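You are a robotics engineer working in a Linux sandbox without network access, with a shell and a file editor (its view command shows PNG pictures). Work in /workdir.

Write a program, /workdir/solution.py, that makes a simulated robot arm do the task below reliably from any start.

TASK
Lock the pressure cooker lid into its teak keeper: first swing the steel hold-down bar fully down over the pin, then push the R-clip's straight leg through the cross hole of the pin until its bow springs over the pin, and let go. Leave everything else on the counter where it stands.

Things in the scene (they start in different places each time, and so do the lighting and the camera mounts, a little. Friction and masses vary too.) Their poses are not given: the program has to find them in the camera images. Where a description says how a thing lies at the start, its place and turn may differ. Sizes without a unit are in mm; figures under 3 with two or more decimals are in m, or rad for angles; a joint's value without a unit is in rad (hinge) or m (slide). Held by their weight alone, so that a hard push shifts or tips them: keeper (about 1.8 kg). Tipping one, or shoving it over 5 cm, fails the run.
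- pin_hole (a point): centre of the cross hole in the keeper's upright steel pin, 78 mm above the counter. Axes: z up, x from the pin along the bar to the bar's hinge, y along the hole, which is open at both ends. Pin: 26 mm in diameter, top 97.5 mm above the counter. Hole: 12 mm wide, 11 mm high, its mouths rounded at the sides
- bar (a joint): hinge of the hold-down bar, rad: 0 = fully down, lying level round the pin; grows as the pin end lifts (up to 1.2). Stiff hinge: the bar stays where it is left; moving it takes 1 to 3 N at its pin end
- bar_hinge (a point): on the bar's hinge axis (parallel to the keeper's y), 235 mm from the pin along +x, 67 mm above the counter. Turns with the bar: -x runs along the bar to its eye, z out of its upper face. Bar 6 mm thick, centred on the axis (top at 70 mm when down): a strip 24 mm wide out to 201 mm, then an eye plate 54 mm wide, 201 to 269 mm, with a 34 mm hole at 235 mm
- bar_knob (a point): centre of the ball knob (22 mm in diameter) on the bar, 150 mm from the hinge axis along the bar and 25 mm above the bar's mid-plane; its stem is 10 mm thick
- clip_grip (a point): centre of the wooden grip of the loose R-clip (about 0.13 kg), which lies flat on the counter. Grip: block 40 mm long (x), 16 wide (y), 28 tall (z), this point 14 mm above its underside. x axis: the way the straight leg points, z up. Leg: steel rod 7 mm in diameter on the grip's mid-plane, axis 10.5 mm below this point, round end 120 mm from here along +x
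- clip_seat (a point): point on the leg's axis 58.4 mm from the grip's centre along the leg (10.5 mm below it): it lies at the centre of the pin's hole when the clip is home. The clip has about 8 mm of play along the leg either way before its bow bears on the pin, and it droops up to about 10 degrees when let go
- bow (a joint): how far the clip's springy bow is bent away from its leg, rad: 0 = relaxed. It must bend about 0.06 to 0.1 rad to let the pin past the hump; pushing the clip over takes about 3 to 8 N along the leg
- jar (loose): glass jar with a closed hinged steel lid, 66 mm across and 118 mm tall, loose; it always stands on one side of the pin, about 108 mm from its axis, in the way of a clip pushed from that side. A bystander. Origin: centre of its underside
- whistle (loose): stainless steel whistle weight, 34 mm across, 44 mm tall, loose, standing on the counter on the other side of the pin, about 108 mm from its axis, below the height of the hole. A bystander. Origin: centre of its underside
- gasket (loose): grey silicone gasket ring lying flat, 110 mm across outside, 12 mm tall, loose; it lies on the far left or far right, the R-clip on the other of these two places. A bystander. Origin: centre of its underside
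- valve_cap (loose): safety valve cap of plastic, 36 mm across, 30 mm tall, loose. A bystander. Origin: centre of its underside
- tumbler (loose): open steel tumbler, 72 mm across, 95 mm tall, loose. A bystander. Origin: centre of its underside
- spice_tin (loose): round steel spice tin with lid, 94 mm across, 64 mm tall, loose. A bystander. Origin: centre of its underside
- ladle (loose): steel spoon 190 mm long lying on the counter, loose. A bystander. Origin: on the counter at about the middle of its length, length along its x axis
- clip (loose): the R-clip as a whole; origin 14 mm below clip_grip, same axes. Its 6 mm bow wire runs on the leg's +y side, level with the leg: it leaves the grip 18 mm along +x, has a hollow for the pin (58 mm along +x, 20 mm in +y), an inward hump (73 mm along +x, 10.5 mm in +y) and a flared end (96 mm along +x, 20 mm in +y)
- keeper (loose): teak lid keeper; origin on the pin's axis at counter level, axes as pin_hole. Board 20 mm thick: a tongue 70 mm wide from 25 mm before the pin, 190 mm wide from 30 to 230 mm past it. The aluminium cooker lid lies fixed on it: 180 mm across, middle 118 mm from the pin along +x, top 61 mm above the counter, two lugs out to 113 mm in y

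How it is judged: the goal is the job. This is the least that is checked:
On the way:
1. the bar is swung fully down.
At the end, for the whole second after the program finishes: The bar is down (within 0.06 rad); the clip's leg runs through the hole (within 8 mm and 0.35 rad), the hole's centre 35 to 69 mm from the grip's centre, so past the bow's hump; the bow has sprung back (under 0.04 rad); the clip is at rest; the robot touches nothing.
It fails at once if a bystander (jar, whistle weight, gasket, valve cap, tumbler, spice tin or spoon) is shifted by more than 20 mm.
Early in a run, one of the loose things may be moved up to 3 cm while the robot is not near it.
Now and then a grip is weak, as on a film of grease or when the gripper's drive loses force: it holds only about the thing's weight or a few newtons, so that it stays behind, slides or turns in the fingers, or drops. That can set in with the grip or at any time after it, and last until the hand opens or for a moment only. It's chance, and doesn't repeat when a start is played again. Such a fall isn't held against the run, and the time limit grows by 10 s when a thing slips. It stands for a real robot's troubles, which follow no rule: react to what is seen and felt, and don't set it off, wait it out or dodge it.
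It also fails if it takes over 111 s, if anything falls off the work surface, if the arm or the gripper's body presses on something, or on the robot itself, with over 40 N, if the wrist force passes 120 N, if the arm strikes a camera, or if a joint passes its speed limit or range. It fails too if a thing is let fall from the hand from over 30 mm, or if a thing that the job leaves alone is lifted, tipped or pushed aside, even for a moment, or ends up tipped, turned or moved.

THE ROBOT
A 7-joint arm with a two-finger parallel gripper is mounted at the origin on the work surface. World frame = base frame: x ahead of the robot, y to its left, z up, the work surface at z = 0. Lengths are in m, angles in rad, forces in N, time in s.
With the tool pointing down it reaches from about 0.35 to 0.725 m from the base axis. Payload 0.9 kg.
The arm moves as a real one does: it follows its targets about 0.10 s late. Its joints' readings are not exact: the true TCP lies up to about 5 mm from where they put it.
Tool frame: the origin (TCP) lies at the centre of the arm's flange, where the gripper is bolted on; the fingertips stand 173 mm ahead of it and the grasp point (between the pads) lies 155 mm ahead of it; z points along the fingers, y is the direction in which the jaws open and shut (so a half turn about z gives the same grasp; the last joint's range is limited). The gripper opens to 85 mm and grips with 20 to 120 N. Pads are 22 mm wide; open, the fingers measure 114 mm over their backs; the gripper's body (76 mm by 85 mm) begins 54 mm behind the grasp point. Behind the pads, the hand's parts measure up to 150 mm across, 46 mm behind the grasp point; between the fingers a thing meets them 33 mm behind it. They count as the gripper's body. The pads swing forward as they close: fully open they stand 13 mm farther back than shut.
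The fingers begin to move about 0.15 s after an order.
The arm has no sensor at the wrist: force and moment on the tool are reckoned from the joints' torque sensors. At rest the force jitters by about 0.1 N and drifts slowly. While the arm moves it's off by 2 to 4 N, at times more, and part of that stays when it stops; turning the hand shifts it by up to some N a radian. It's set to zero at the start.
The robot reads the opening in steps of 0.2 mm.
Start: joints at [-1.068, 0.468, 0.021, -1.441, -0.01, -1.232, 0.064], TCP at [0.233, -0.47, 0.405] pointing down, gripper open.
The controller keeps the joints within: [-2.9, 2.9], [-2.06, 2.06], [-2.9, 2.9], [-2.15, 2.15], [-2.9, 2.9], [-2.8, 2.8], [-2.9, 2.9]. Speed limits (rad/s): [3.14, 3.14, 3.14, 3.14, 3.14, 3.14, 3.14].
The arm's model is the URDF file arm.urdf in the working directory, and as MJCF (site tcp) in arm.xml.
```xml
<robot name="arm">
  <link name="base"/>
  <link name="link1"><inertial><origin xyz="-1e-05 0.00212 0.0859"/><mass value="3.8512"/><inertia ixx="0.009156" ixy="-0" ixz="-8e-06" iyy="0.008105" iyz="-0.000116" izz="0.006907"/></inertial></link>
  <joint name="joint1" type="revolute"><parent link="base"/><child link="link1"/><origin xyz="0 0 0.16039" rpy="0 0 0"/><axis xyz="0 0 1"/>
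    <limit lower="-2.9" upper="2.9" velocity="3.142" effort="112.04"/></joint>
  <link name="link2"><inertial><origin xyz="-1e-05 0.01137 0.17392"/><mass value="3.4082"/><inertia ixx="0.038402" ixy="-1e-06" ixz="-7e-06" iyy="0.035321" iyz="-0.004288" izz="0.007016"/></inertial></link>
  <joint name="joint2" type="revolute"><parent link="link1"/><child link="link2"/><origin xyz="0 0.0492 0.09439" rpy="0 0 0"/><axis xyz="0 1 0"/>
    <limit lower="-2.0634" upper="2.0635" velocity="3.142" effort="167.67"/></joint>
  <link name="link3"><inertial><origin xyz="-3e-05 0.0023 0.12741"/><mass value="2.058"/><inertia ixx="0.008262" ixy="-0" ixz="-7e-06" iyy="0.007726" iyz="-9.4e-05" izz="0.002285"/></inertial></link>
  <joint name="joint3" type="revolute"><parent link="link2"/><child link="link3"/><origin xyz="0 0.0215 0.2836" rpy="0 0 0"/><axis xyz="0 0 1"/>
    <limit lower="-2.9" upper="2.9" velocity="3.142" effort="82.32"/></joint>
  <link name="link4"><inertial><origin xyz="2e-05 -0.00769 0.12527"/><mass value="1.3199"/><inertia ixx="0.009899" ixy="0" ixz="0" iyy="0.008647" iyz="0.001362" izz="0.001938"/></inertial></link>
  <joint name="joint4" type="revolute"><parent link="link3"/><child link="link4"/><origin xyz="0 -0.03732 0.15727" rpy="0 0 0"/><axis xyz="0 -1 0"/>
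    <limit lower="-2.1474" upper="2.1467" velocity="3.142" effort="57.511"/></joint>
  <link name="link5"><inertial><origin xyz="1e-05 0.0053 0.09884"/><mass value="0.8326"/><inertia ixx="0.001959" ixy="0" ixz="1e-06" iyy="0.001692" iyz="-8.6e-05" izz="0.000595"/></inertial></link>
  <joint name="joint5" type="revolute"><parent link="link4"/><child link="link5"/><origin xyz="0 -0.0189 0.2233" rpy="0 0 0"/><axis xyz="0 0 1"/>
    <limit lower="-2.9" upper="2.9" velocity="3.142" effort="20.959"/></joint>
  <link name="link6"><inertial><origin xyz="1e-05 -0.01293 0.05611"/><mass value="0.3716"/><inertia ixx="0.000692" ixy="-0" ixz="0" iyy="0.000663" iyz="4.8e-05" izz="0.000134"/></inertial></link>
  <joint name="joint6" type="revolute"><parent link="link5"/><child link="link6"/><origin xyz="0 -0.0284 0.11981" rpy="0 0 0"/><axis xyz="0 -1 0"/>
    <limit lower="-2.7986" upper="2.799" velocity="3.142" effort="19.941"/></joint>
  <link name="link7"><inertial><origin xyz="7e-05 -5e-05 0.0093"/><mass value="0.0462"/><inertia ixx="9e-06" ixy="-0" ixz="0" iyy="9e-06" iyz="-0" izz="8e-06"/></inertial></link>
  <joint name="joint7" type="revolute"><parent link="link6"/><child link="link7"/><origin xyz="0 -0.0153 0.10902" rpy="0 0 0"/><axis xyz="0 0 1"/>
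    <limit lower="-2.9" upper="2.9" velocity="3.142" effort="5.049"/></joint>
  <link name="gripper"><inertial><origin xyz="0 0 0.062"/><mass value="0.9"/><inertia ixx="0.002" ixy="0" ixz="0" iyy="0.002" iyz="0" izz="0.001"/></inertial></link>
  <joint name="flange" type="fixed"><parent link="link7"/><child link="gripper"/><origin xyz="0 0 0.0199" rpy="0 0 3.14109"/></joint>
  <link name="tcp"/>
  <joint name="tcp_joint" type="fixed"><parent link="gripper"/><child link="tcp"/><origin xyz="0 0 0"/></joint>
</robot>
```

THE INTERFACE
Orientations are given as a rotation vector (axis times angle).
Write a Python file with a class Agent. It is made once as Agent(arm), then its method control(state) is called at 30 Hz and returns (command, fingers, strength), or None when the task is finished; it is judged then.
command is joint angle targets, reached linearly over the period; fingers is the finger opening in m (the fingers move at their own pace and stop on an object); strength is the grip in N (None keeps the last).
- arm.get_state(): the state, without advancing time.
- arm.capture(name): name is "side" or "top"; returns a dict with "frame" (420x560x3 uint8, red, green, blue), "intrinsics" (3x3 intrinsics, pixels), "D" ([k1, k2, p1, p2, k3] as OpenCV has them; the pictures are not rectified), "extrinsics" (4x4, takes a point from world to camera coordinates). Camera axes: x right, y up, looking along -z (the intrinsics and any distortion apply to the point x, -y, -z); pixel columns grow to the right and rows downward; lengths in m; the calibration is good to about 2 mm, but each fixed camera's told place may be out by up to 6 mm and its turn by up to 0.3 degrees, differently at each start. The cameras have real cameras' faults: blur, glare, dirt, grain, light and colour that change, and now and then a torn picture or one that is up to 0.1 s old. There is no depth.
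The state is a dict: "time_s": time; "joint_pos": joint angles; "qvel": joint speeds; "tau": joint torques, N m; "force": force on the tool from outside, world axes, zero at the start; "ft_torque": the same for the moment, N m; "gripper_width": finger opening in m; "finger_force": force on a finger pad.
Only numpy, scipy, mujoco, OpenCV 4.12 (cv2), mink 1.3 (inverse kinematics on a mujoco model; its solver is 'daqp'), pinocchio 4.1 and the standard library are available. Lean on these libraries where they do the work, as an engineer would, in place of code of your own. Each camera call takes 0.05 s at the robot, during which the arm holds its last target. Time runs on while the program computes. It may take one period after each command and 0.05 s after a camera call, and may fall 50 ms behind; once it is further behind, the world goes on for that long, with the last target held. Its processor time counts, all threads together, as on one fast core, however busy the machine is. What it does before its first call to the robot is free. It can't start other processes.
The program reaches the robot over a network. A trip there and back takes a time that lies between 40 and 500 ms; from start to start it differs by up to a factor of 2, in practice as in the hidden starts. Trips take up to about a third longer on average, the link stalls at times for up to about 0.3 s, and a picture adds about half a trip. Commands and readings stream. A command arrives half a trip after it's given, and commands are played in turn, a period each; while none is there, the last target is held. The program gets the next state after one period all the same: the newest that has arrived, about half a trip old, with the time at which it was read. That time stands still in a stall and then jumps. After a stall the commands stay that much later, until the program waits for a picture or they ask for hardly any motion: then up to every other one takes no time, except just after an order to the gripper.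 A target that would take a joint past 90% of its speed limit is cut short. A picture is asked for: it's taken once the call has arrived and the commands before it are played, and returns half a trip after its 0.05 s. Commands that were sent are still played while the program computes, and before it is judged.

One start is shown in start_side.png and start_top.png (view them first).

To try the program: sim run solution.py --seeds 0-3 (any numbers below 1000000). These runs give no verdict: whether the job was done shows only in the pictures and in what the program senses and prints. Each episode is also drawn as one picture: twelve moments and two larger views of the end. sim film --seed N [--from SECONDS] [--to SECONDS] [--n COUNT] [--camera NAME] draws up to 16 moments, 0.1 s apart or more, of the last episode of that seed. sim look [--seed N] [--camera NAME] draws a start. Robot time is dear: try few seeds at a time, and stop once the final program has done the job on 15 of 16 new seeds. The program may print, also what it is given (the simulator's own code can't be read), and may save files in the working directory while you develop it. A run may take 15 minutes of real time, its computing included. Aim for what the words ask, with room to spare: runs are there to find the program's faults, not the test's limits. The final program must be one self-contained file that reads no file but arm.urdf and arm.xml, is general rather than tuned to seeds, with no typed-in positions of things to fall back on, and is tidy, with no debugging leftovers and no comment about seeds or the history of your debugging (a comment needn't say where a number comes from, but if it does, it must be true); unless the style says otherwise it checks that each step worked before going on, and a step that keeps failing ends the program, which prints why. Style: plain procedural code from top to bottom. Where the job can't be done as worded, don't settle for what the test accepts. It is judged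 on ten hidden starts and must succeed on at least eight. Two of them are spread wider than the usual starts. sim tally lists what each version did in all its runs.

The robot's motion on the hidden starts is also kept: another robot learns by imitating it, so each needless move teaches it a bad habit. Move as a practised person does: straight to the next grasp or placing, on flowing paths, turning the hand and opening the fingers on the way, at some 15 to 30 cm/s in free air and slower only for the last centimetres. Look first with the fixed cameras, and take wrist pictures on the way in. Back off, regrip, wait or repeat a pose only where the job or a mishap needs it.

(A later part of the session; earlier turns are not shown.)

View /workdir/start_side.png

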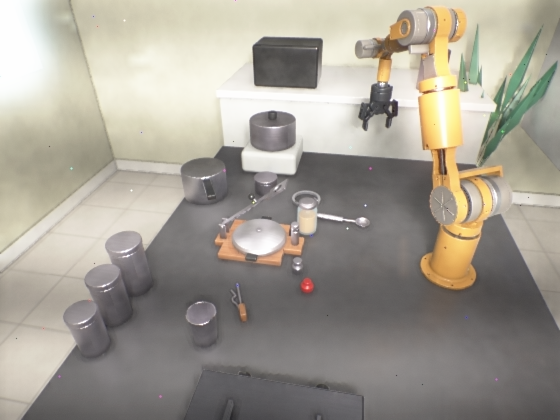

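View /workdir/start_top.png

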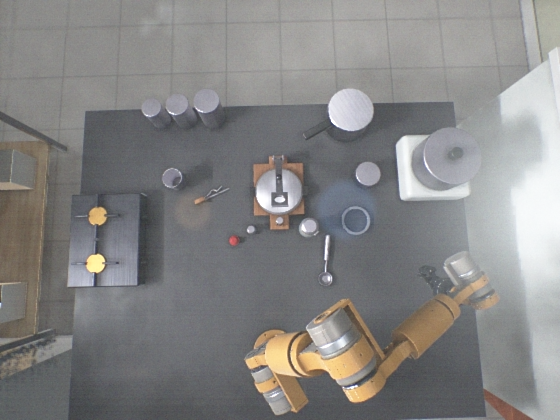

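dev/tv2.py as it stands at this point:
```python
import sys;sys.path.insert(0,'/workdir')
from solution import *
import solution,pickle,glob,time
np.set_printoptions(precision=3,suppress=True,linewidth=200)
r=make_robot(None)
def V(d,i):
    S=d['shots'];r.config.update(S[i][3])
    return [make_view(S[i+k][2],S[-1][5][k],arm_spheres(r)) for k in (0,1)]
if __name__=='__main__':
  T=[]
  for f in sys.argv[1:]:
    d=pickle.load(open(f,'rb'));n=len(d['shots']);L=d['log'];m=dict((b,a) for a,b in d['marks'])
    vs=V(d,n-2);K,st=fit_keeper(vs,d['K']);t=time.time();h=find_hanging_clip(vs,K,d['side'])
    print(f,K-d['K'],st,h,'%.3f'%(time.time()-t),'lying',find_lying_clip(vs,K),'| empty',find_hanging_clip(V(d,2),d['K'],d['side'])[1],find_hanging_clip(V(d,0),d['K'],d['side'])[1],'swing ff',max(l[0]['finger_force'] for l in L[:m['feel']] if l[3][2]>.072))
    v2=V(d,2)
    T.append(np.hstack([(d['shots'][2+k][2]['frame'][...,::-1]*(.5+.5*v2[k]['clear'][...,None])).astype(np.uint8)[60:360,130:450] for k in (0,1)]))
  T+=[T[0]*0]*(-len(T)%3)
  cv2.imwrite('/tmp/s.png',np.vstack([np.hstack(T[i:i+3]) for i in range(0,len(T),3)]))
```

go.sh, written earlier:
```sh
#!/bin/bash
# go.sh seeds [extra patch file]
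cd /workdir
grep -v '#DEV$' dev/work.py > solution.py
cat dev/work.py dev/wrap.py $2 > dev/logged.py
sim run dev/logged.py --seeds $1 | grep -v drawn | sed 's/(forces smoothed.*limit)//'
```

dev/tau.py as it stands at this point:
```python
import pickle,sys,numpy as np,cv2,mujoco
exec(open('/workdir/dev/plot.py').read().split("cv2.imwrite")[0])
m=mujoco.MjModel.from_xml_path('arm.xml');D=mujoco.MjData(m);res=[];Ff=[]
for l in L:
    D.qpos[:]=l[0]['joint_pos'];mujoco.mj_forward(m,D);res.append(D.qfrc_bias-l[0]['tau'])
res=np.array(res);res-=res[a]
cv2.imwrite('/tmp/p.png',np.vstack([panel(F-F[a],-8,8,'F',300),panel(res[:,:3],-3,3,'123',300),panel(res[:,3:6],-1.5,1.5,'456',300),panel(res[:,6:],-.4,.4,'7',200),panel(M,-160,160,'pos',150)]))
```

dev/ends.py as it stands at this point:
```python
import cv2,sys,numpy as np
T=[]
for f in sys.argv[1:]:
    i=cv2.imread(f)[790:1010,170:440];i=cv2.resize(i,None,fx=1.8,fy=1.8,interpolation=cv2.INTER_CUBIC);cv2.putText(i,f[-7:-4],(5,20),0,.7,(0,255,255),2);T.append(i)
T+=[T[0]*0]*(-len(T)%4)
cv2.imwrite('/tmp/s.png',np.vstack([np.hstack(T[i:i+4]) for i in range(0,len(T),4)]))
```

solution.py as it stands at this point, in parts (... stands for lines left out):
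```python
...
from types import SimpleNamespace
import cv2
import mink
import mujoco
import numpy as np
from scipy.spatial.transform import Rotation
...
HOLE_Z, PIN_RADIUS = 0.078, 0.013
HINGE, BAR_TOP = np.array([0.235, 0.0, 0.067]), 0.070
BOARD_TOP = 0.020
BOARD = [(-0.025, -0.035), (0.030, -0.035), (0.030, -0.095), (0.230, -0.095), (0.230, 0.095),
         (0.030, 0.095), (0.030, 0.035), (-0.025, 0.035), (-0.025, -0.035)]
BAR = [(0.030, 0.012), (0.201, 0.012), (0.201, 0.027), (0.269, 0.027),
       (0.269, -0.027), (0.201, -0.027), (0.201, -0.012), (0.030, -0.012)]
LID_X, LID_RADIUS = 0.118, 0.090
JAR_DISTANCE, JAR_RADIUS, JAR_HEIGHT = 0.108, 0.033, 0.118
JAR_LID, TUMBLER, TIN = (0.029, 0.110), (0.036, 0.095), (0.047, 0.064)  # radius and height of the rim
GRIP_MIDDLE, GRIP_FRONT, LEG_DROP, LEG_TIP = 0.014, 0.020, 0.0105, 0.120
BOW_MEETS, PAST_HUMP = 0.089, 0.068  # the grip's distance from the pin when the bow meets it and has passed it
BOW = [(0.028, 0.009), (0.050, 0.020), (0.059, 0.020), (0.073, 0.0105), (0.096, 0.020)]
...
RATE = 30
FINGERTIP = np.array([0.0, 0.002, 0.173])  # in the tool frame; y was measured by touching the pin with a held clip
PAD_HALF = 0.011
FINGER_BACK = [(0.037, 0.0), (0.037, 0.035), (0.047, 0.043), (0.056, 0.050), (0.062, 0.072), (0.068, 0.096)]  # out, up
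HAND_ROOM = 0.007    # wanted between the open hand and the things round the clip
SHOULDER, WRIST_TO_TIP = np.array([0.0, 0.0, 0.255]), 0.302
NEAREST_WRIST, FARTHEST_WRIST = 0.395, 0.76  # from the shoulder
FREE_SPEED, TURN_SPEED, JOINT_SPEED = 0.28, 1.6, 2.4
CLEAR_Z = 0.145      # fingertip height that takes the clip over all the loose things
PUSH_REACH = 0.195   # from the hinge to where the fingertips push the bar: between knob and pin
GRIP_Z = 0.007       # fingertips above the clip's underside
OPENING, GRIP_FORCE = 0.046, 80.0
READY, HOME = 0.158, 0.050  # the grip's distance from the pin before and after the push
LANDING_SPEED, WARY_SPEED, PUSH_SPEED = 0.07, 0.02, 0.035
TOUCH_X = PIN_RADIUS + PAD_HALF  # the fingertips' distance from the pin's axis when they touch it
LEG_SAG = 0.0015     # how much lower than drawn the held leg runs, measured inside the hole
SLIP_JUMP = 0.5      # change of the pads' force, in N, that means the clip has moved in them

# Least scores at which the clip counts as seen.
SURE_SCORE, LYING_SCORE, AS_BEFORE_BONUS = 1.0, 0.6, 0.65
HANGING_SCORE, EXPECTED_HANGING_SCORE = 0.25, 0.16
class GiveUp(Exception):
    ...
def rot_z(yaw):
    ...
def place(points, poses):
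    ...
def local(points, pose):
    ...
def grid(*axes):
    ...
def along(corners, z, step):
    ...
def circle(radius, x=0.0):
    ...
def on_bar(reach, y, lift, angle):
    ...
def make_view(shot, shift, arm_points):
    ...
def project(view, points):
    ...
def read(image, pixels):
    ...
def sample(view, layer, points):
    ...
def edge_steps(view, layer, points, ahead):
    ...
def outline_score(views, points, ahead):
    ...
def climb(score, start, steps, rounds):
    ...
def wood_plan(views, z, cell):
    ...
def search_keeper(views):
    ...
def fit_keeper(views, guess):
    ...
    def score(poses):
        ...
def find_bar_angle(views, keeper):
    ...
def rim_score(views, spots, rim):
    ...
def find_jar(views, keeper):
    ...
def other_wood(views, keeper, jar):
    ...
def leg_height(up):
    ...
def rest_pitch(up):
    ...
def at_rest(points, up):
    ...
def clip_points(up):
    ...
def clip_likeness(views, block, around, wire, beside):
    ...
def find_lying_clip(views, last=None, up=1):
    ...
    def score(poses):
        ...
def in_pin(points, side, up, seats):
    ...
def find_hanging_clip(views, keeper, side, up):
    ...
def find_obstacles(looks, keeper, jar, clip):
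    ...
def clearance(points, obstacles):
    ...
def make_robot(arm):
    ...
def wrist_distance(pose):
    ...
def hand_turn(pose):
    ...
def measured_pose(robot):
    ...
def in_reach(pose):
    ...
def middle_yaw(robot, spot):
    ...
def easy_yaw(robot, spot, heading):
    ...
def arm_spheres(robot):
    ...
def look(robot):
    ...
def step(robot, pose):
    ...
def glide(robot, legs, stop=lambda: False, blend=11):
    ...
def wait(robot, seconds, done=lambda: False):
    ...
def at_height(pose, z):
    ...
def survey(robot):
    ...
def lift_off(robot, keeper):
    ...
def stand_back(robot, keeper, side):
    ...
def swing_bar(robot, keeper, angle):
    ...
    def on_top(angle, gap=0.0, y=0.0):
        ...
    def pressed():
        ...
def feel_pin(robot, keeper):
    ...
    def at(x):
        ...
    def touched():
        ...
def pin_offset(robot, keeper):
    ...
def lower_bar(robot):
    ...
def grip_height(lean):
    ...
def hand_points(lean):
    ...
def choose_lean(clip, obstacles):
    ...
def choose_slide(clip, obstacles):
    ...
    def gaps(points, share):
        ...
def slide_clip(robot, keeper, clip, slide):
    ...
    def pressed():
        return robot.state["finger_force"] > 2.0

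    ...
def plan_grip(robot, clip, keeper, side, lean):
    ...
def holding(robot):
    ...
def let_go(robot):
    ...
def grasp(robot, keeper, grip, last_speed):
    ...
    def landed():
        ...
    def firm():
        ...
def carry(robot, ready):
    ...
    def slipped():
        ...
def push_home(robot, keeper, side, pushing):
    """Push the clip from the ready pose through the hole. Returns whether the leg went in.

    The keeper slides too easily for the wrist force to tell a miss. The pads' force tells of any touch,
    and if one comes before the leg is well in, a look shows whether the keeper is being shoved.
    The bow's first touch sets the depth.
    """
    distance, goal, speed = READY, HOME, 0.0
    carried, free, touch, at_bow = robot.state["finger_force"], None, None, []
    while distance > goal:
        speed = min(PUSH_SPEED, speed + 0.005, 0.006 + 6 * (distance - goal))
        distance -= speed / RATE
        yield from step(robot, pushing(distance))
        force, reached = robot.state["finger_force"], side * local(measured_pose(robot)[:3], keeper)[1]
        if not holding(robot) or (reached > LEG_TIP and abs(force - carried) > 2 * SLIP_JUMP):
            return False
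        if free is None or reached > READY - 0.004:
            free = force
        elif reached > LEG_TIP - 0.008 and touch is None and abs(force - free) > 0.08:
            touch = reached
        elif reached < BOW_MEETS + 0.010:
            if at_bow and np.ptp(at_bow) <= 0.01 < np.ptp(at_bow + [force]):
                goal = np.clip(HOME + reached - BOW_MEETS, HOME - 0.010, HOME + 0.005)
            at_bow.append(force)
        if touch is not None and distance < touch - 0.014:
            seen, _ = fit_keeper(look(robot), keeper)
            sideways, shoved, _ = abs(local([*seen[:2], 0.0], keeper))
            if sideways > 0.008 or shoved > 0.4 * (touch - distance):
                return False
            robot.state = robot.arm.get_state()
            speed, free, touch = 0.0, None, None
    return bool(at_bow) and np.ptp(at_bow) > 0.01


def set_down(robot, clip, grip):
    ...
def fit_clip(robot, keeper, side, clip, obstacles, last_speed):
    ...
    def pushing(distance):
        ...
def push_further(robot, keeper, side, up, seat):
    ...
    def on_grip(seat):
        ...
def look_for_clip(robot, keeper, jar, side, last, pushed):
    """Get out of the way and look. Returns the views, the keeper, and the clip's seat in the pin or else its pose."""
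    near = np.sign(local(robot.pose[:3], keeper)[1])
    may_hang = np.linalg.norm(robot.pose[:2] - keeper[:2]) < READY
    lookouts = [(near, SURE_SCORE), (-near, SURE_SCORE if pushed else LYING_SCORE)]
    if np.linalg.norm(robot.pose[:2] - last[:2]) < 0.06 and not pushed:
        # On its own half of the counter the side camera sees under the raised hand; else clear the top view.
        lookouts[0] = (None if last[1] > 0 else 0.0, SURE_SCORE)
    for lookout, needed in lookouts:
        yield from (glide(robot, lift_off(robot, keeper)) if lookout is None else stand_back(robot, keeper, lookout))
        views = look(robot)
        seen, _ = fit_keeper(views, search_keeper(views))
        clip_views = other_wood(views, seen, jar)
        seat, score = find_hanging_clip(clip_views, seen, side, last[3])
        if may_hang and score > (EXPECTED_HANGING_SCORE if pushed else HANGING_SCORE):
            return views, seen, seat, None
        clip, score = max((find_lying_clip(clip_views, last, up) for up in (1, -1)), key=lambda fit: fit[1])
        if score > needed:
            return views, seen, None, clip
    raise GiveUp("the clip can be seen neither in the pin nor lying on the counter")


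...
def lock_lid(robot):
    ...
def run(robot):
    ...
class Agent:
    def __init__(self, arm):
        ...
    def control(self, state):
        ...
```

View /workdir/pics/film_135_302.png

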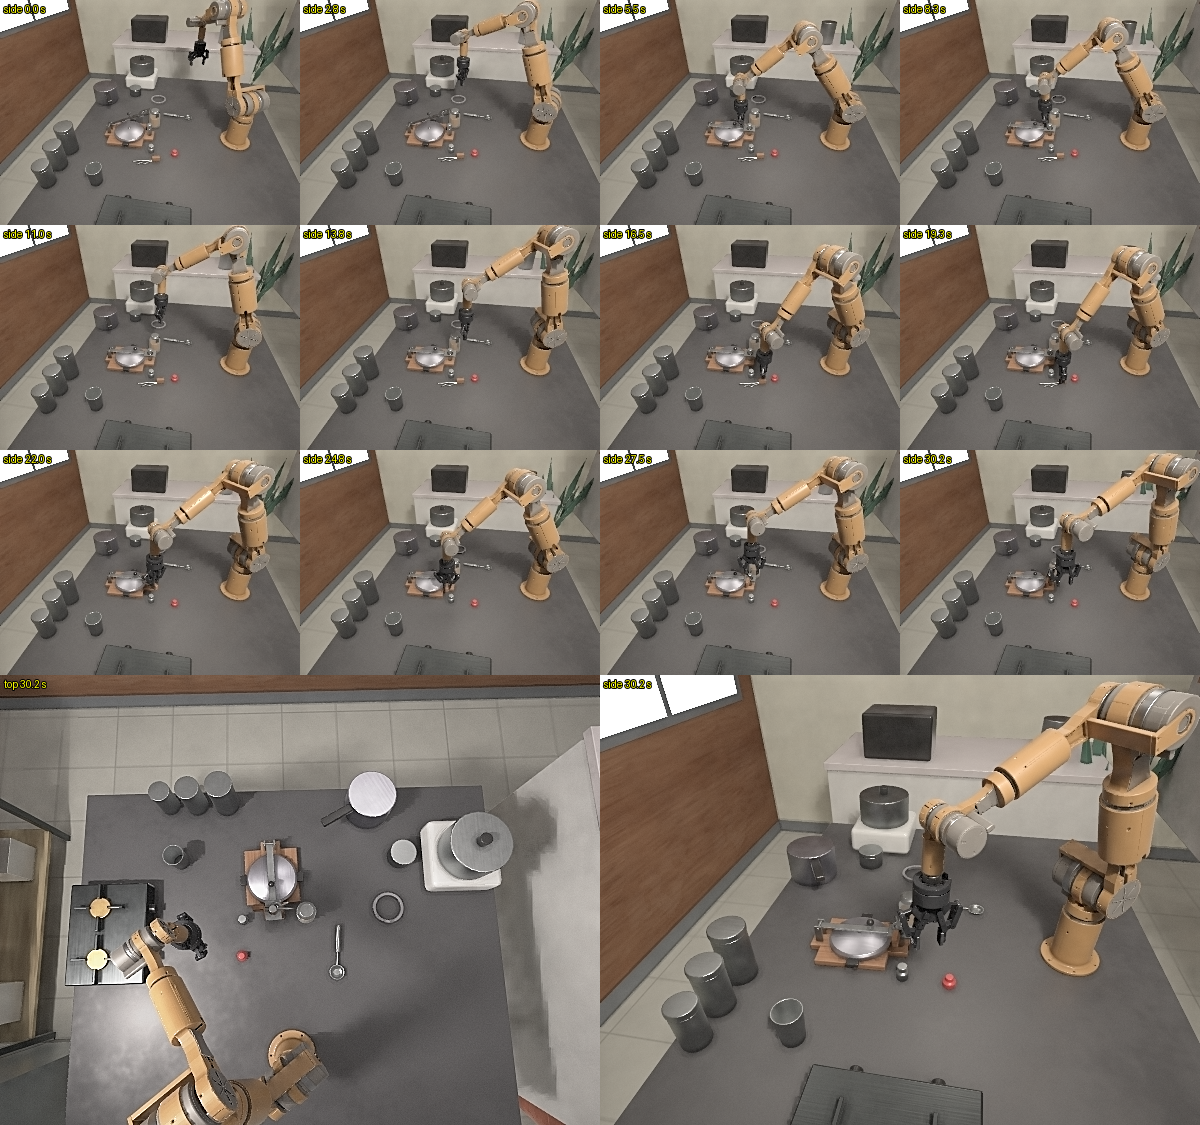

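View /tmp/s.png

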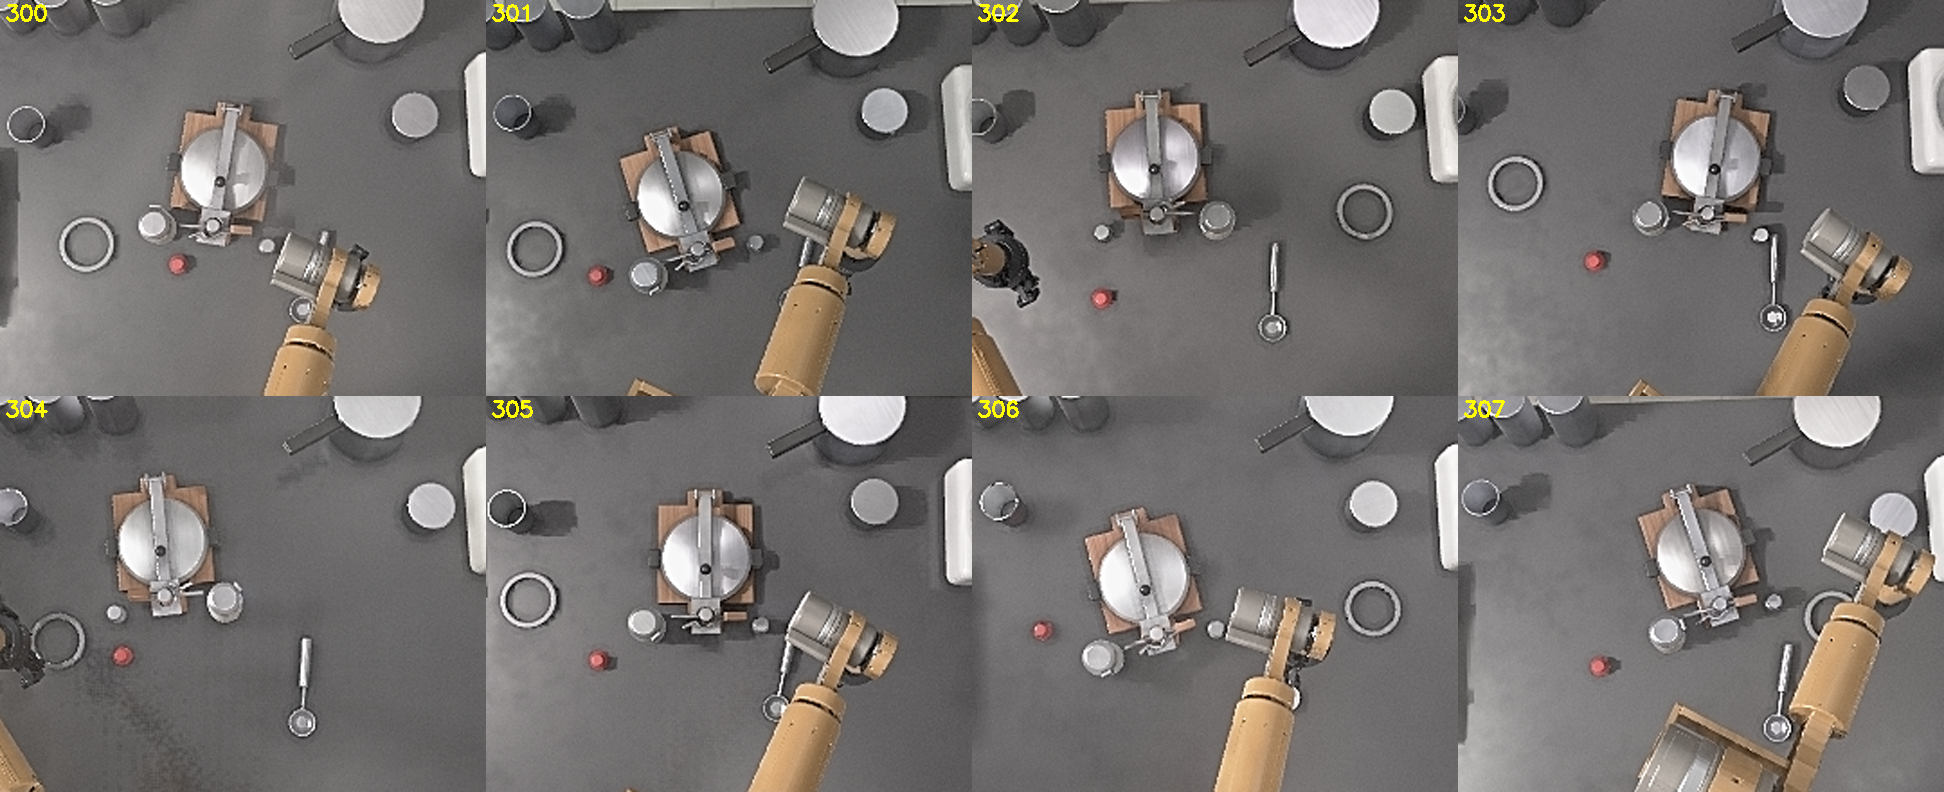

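```bash
cd /workdir; python - <<'E'
s=open('dev/work.py').read()
def rep(a,b):
    global s
    assert s.count(a)==1,(s.count(a),a)
    s=s.replace(a,b)
rep('''        return robot.state["finger_force"] > 2.0
''','''        return robot.state["finger_force"] > 2.0 and np.linalg.norm(measured_pose(robot)[:2] - clip[:2]) < 0.02
''')
rep('''    near = np.sign(local(robot.pose[:3], keeper)[1])
''','''    first = side if pushed else -np.sign(local([*last[:2], 0.0], keeper)[1])
''')
rep("[(near, SURE_SCORE), (-near, SURE_SCORE if pushed else LYING_SCORE)]","[(first, SURE_SCORE), (-first, SURE_SCORE if pushed else LYING_SCORE)]")
rep("lookouts[0] = (None if last[1] > 0 else 0.0, SURE_SCORE)","lookouts = [(None if last[1] > 0 else 0.0, SURE_SCORE), (first, LYING_SCORE)]")
open('dev/work.py','w').write(s)
E
dev/go.sh 302; dev/go.sh 304 | tail -5
python - <<'E'
import sys;sys.path.insert(0,'/workdir/dev')
from tv2 import *
for f in sorted(glob.glob('data/r1[56]*.pkl')):
    d=pickle.load(open(f,'rb'))
    if not any(n=='open' for _,n in d['marks']) or f<'data/r15665': continue
    a,b=V(d,0),V(d,len(d['shots'])-2);K=fit_keeper(a,search_keeper(a))[0];J=find_jar(a,K);o=[]
    for p,h in ((J+[0,0,.11],9),(place([[-.02,d['side']*.108,.04]],K)[0],8)):
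        u,w=project(a[0],p).round().astype(int);t=a[0]['grey'][w-h:w+h,u-h:u+h];im=b[0]['grey'][w-h-4:w+h+4,u-h-4:u+h+4]
        m=cv2.resize(cv2.matchTemplate(im,t,cv2.TM_CCOEFF_NORMED),None,fx=9,fy=9,interpolation=cv2.INTER_CUBIC);_,q,_,l=cv2.minMaxLoc(m)
        o.append('%.1fmm (q %.2f)'%(np.hypot(l[0]-40,l[1]-40)/9*3.4,q))
    print(f,'jar',o[0],'whistle',o[1])
E
```

```text
seed 302: ran (26.99 s, 0.66 s of it while the program computed)
  peaks : {'wrist_N': 38.76, 'joint_speed': 0.47}
  printed:
    floor -0.0030759999017814788 err [-0.0037 -0.0001 -0.    ] jar [-0.018 -0.109  0.   ]
    keeper [0.482  0.0483 0.0368] [ 0.0018 -0.0018  0.01  ]
    score 1.6775288820266723
    The clip lies too near another thing for the hand: sliding it clear.
    [0.4053 0.1915 0.27   1.    ] [-0.015  0.   ]
    slide z 0.000617692325105109
    check None [ 0.0011 -0.0011  0.    ] 0.006 seat [0.059 0.2   0.175] 0.06819165
    lying [0.3948 0.1938 0.255  1.    ] 2.359130048751831
    clip [0.3948 0.1938 0.255  1.    ] grip [0.3948 0.1938 0.0039 0.255  0.    ] -1.5340463267948954
    bow at 0.08364677931251355
    /workdir/data/r16496739.pkl
    check 1.0 [ 0.0007 -0.      0.    ] 0.002 seat [ 0.049  0.08  -0.   ] 0.5226798
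    The lid is locked: the pin is 49 mm from the clip's grip.
1 run
    bow at 0.08172044880155827
    check 1.0 [ 0.001  -0.0005  0.    ] 0.004 seat [0.047 0.04  0.025] 0.39591706
    The lid is locked: the pin is 47 mm from the clip's grip.
    /workdir/data/r16520492.pkl
1 run
data/r15665702.pkl jar 0.8mm (q 0.98) whistle 0.5mm (q 0.99)
data/r15666539.pkl jar 1.4mm (q 0.97) whistle 0.5mm (q 0.99)
data/r15666657.pkl jar 2.4mm (q 0.91) whistle 0.4mm (q 1.00)
data/r15667716.pkl jar 0.0mm (q 1.00) whistle 1.4mm (q 0.27)
data/r15686599.pkl jar 1.4mm (q 0.97) whistle 0.5mm (q 1.00)
data/r15687566.pkl jar 0.4mm (q 1.00) whistle 0.8mm (q 0.83)
data/r15687696.pkl jar 0.0mm (q 1.00) whistle 0.8mm (q 0.96)
data/r15698766.pkl jar 1.2mm (q 0.98) whistle 0.8mm (q 0.99)
data/r15781593.pkl jar 0.8mm (q 1.00) whistle 0.4mm (q 0.99)
data/r15811306.pkl jar 0.4mm (q 1.00) whistle 2.4mm (q 0.28)
data/r15863903.pkl jar 4.8mm (q 0.97) whistle 0.4mm (q 1.00)
data/r16306997.pkl jar 0.8mm (q 0.98) whistle 0.0mm (q 1.00)
data/r16307558.pkl jar 0.5mm (q 1.00) whistle 0.8mm (q 0.94)
data/r16309548.pkl jar 1.4mm (q 0.99) whistle 0.0mm (q 0.99)
data/r16496739.pkl jar 1.2mm (q 0.95) whistle 0.0mm (q 0.99)
data/r16520492.pkl jar 0.4mm (q 0.99) whistle 0.5mm (q 1.00)
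```

```bash
cd /workdir; sed -i 's/READY, HOME = 0.158, 0.050/READY, HOME = 0.158, 0.055/; s/HOME - 0.010, HOME + 0.005/HOME - 0.012, HOME + 0.004/' dev/work.py; grep -v '#DEV$' dev/work.py > solution.py; sim run solution.py --seeds 400-407 | sed 's/(forces smoothed.*limit)//' | grep -v "printed\|drawn"
```

```text
seed 400: ran (21.36 s, 0.27 s of it while the program computed)
  peaks : {'wrist_N': 18.14, 'joint_speed': 0.47}
    The lid is locked: the pin is 57 mm from the clip's grip.
seed 401: ran (22.92 s, 0.26 s of it while the program computed)
  peaks : {'wrist_N': 25.78, 'joint_speed': 0.32}
    The lid is locked: the pin is 61 mm from the clip's grip.
seed 402: ran (21.17 s, 0.25 s of it while the program computed)
  peaks : {'wrist_N': 19.43, 'joint_speed': 0.56}
    The lid is locked: the pin is 57 mm from the clip's grip.
seed 403: ran (22.94 s, 0.26 s of it while the program computed)
  peaks : {'wrist_N': 23.07, 'joint_speed': 0.22}
    The lid is locked: the pin is 63 mm from the clip's grip.
seed 404: ran (21.17 s, 0.28 s of it while the program computed)
  peaks : {'wrist_N': 22.67, 'joint_speed': 0.33}
    The lid is locked: the pin is 59 mm from the clip's grip.
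seed 405: ran (23.86 s, 0.28 s of it while the program computed)
  peaks : {'wrist_N': 25.12, 'joint_speed': 0.39}
    The lid is locked: the pin is 59 mm from the clip's grip.
seed 406: ran (22.77 s, 0.33 s of it while the program computed)
  peaks : {'wrist_N': 18.82, 'joint_speed': 0.39}
    The lid is locked: the pin is 41 mm from the clip's grip.
seed 407: ran (22.02 s, 0.27 s of it while the program computed)
  peaks : {'wrist_N': 26.6, 'joint_speed': 0.34}
    The lid is locked: the pin is 63 mm from the clip's grip.
8 run
```

```bash
cd /workdir; sim run solution.py --seeds 408-415 | sed 's/(forces smoothed.*limit)//' | grep -v "printed\|drawn"; cat > dev/ends.py <<'E'
import cv2,sys,numpy as np
T=[]
for f in sys.argv[1:]:
    i=cv2.imread(f)[830:970,205:385];i=cv2.resize(i,None,fx=2.7,fy=2.7,interpolation=cv2.INTER_CUBIC);cv2.putText(i,f[-7:-4],(5,20),0,.7,(0,255,255),2);T.append(i)
cv2.imwrite('/tmp/s.png',np.vstack([np.hstack(T[i:i+4]) for i in range(0,len(T),4)]))
E
python dev/ends.py $(ls pics/film_*_4[01][0-9].png | sort -t_ -k3)
```

View /tmp/s.png

```text
seed 408: ran (22.01 s, 0.33 s of it while the program computed)
  peaks : {'wrist_N': 24.35, 'joint_speed': 0.45}
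    The lid is locked: the pin is 59 mm from the clip's grip.
seed 409: ran (21.98 s, 0.33 s of it while the program computed)
  peaks : {'wrist_N': 26.36, 'joint_speed': 0.5}
    The lid is locked: the pin is 59 mm from the clip's grip.
seed 410: ran (22.51 s, 0.32 s of it while the program computed)
  peaks : {'wrist_N': 18.48, 'joint_speed': 0.3}
    The lid is locked: the pin is 57 mm from the clip's grip.
seed 411: ran (24.53 s, 0.33 s of it while the program computed)
  peaks : {'wrist_N': 29.42, 'joint_speed': 0.32}
    The lid is locked: the pin is 51 mm from the clip's grip.
seed 412: ran (24.72 s, 0.28 s of it while the program computed)
  peaks : {'wrist_N': 15.41, 'joint_speed': 0.36}
    The lid is locked: the pin is 53 mm from the clip's grip.
seed 413: ran (24.56 s, 0.26 s of it while the program computed)
  peaks : {'wrist_N': 21.27, 'joint_speed': 0.43}
    The lid is locked: the pin is 47 mm from the clip's grip.
seed 414: ran (23.69 s, 0.32 s of it while the program computed)
  peaks : {'wrist_N': 22.97, 'joint_speed': 0.51}
    The lid is locked: the pin is 53 mm from the clip's grip.
seed 415: ran (26.52 s, 0.26 s of it while the program computed)
  peaks : {'wrist_N': 26.82, 'joint_speed': 0.45}
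    The lid is locked: the pin is 49 mm from the clip's grip.
8 run
```

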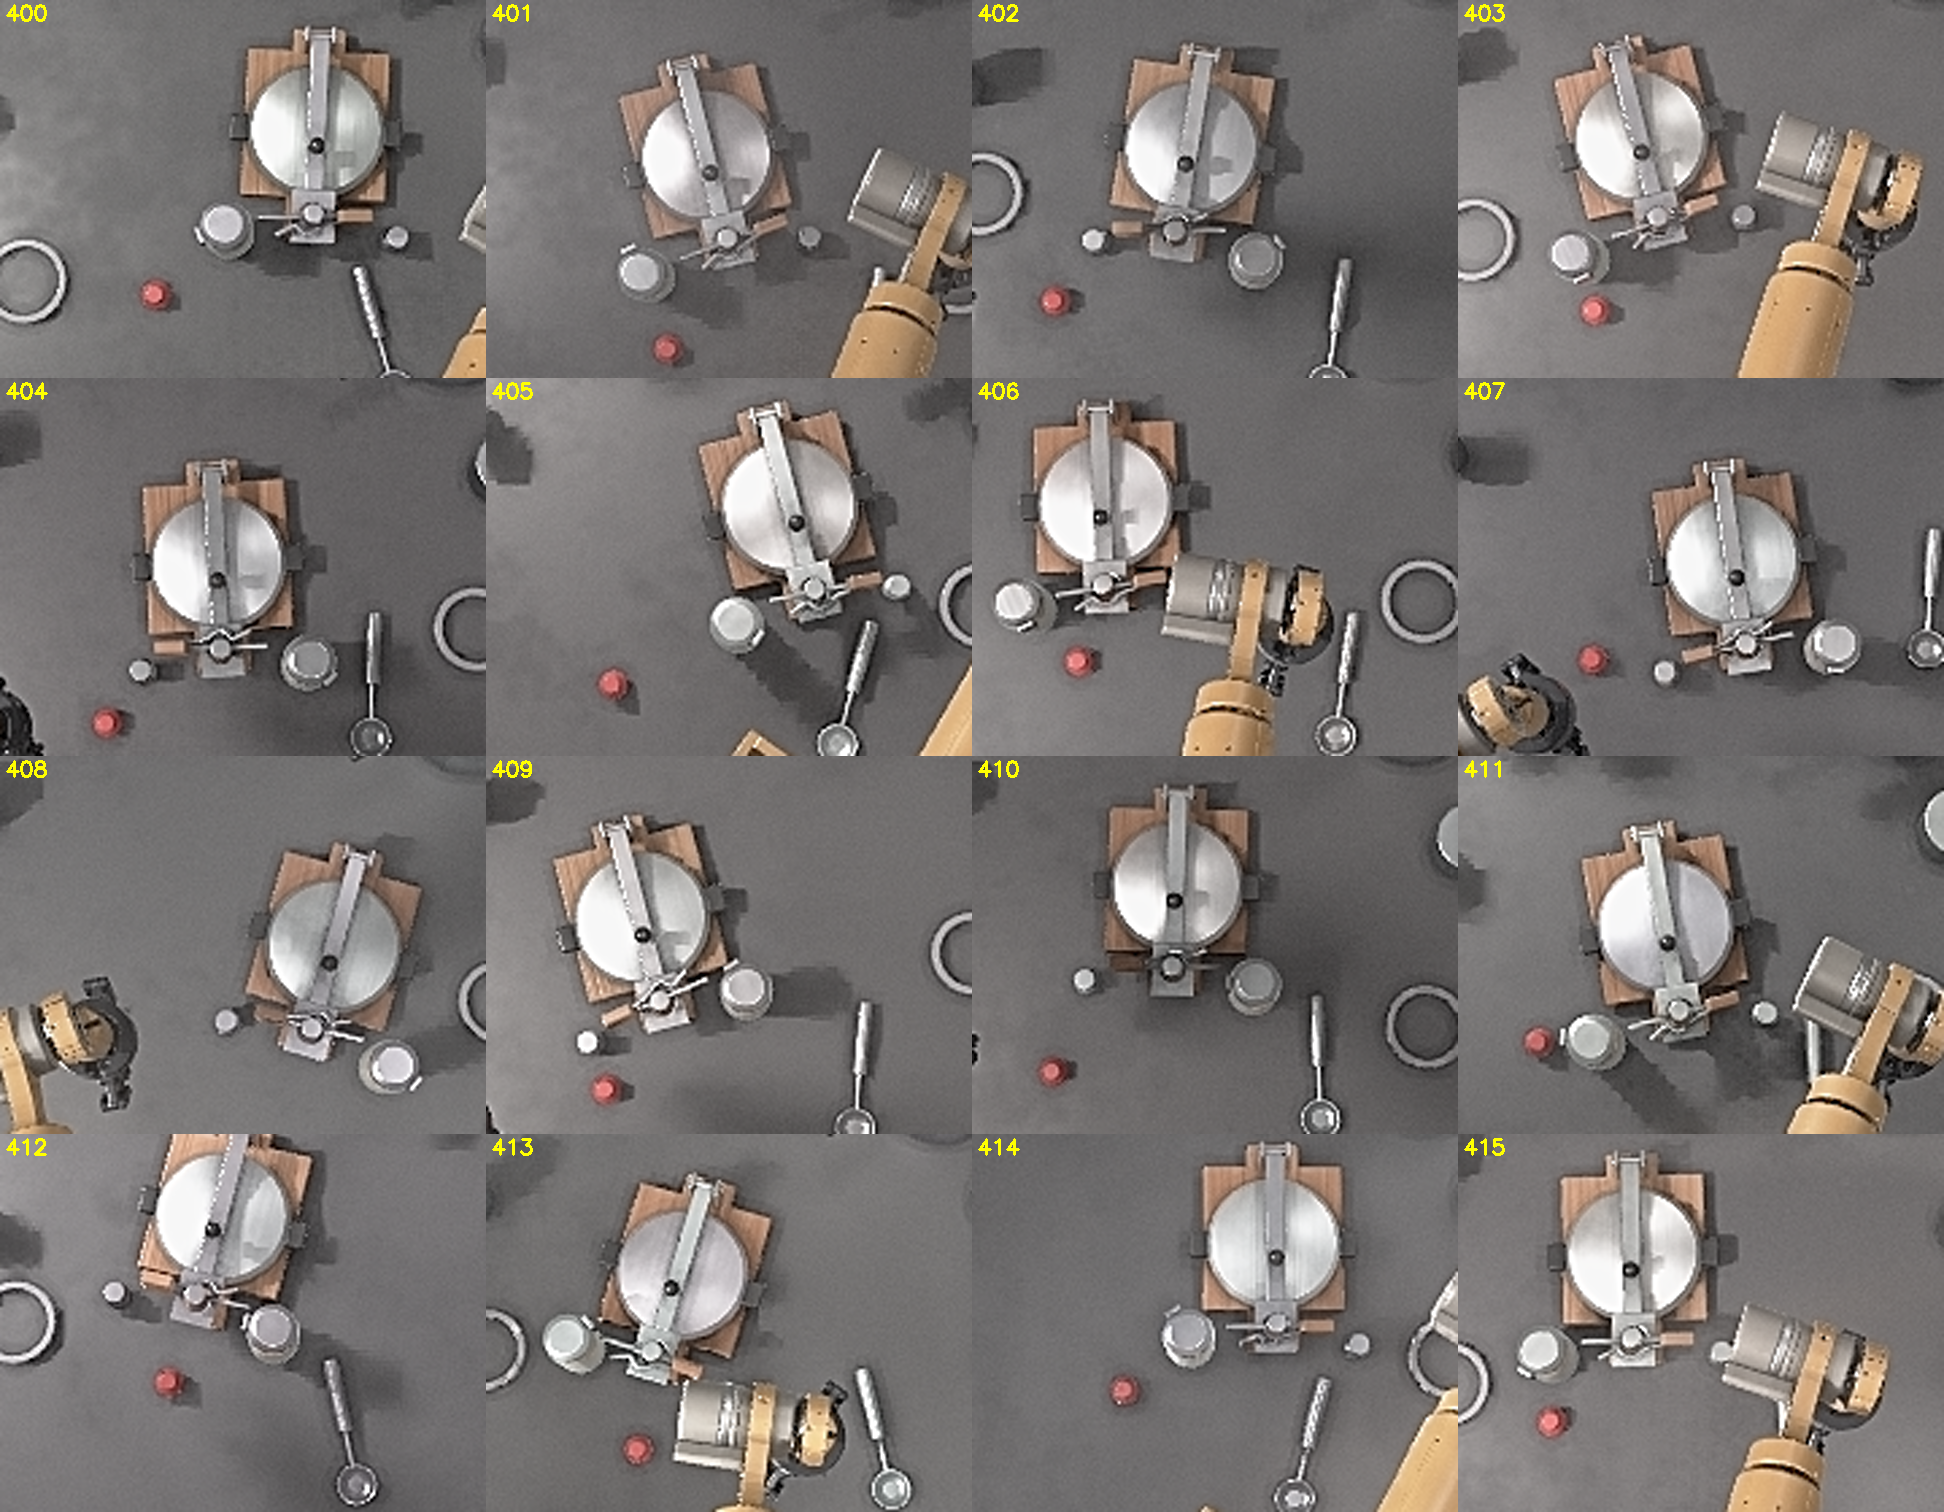

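```bash
cd /workdir; sim tally solution.py | tail -25; grep -nE "DEV|seed|pickle|open\(" solution.py; python - <<'E'
import ast,re
s=open('/workdir/solution.py').read();t=ast.parse(s)
names=[n.name for n in t.body if isinstance(n,ast.FunctionDef)]+re.findall(r'\b[A-Z][A-Z_]{2,}\b',s)
print('unused:',{n for n in names if len(re.findall(r'\b'+n+r'\b',s))<2})
E
rm -rf data data2 __pycache__
```

```text
versions 1-7: 46 runs
version 8, dev/logged.py: 6 runs, on seeds 13-18; peak wrist force 123 N, highest fall 80 mm, largest shift of a thing to be left alone 27 mm
version 9, dev/logged.py: 8 runs, on seeds 19-26; peak wrist force 47 N, highest fall 1 mm, largest shift of a thing to be left alone 1 mm
version 10, dev/logged.py: 1 runs, on seeds 22; peak wrist force 30 N, highest fall 1 mm, largest shift of a thing to be left alone 0 mm
version 11, dev/logged.py: 4 runs, on seeds 14-17; peak wrist force 20 N, highest fall 121 mm, largest shift of a thing to be left alone 0 mm
version 12, dev/logged.py: 2 runs, on seeds 14,17; peak wrist force 20 N, highest fall 81 mm, largest shift of a thing to be left alone 4 mm
version 13, solution.py: 8 runs, on seeds 100-107; peak wrist force 121 N, highest fall 4 mm, largest shift of a thing to be left alone 45 mm
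version 14, dev/logged.py: 1 runs, on seeds 106; peak wrist force 22 N, highest fall 0 mm, largest shift of a thing to be left alone 0 mm
version 15, dev/grab2.py: 48 runs, on seeds 200-247; peak wrist force 0 N, highest fall 0 mm, largest shift of a thing to be left alone 0 mm
version 16, dev/logged.py: 3 runs, on seeds 3,22,106; peak wrist force 30 N, highest fall 1 mm, largest shift of a thing to be left alone 0 mm
version 17, solution.py: 8 runs, on seeds 300-307; peak wrist force 38 N, highest fall 1 mm, largest shift of a thing to be left alone 0 mm
version 18, dev/logged.py: 2 runs, on seeds 302,304; peak wrist force 39 N, highest fall 1 mm, largest shift of a thing to be left alone 0 mm
version 19, solution.py as it stands: 16 runs, on seeds 400-415; peak wrist force 29 N, highest fall 2 mm, largest shift of a thing to be left alone 0 mm
unused: {'TM_CCOEFF', 'ZXY', 'INTER_AREA', 'ZYX', 'INTER_LINEAR'}
```

```bash
cd /workdir && python -c "import ast;ast.parse(open('solution.py').read());print('ok')" && wc -l solution.py && sim tally | tail -30
```

```text
ok
872 solution.py
versions 1-7: 46 runs
version 8, dev/logged.py: 6 runs, on seeds 13-18; peak wrist force 123 N, highest fall 80 mm, largest shift of a thing to be left alone 27 mm
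version 9, dev/logged.py: 8 runs, on seeds 19-26; peak wrist force 47 N, highest fall 1 mm, largest shift of a thing to be left alone 1 mm
version 10, dev/logged.py: 1 runs, on seeds 22; peak wrist force 30 N, highest fall 1 mm, largest shift of a thing to be left alone 0 mm
version 11, dev/logged.py: 4 runs, on seeds 14-17; peak wrist force 20 N, highest fall 121 mm, largest shift of a thing to be left alone 0 mm
version 12, dev/logged.py: 2 runs, on seeds 14,17; peak wrist force 20 N, highest fall 81 mm, largest shift of a thing to be left alone 4 mm
version 13, solution.py: 8 runs, on seeds 100-107; peak wrist force 121 N, highest fall 4 mm, largest shift of a thing to be left alone 45 mm
version 14, dev/logged.py: 1 runs, on seeds 106; peak wrist force 22 N, highest fall 0 mm, largest shift of a thing to be left alone 0 mm
version 15, dev/grab2.py: 48 runs, on seeds 200-247; peak wrist force 0 N, highest fall 0 mm, largest shift of a thing to be left alone 0 mm
version 16, dev/logged.py: 3 runs, on seeds 3,22,106; peak wrist force 30 N, highest fall 1 mm, largest shift of a thing to be left alone 0 mm
version 17, solution.py: 8 runs, on seeds 300-307; peak wrist force 38 N, highest fall 1 mm, largest shift of a thing to be left alone 0 mm
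version 18, dev/logged.py: 2 runs, on seeds 302,304; peak wrist force 39 N, highest fall 1 mm, largest shift of a thing to be left alone 0 mm
version 19, solution.py as it stands: 16 runs, on seeds 400-415; peak wrist force 29 N, highest fall 2 mm, largest shift of a thing to be left alone 0 mm
```

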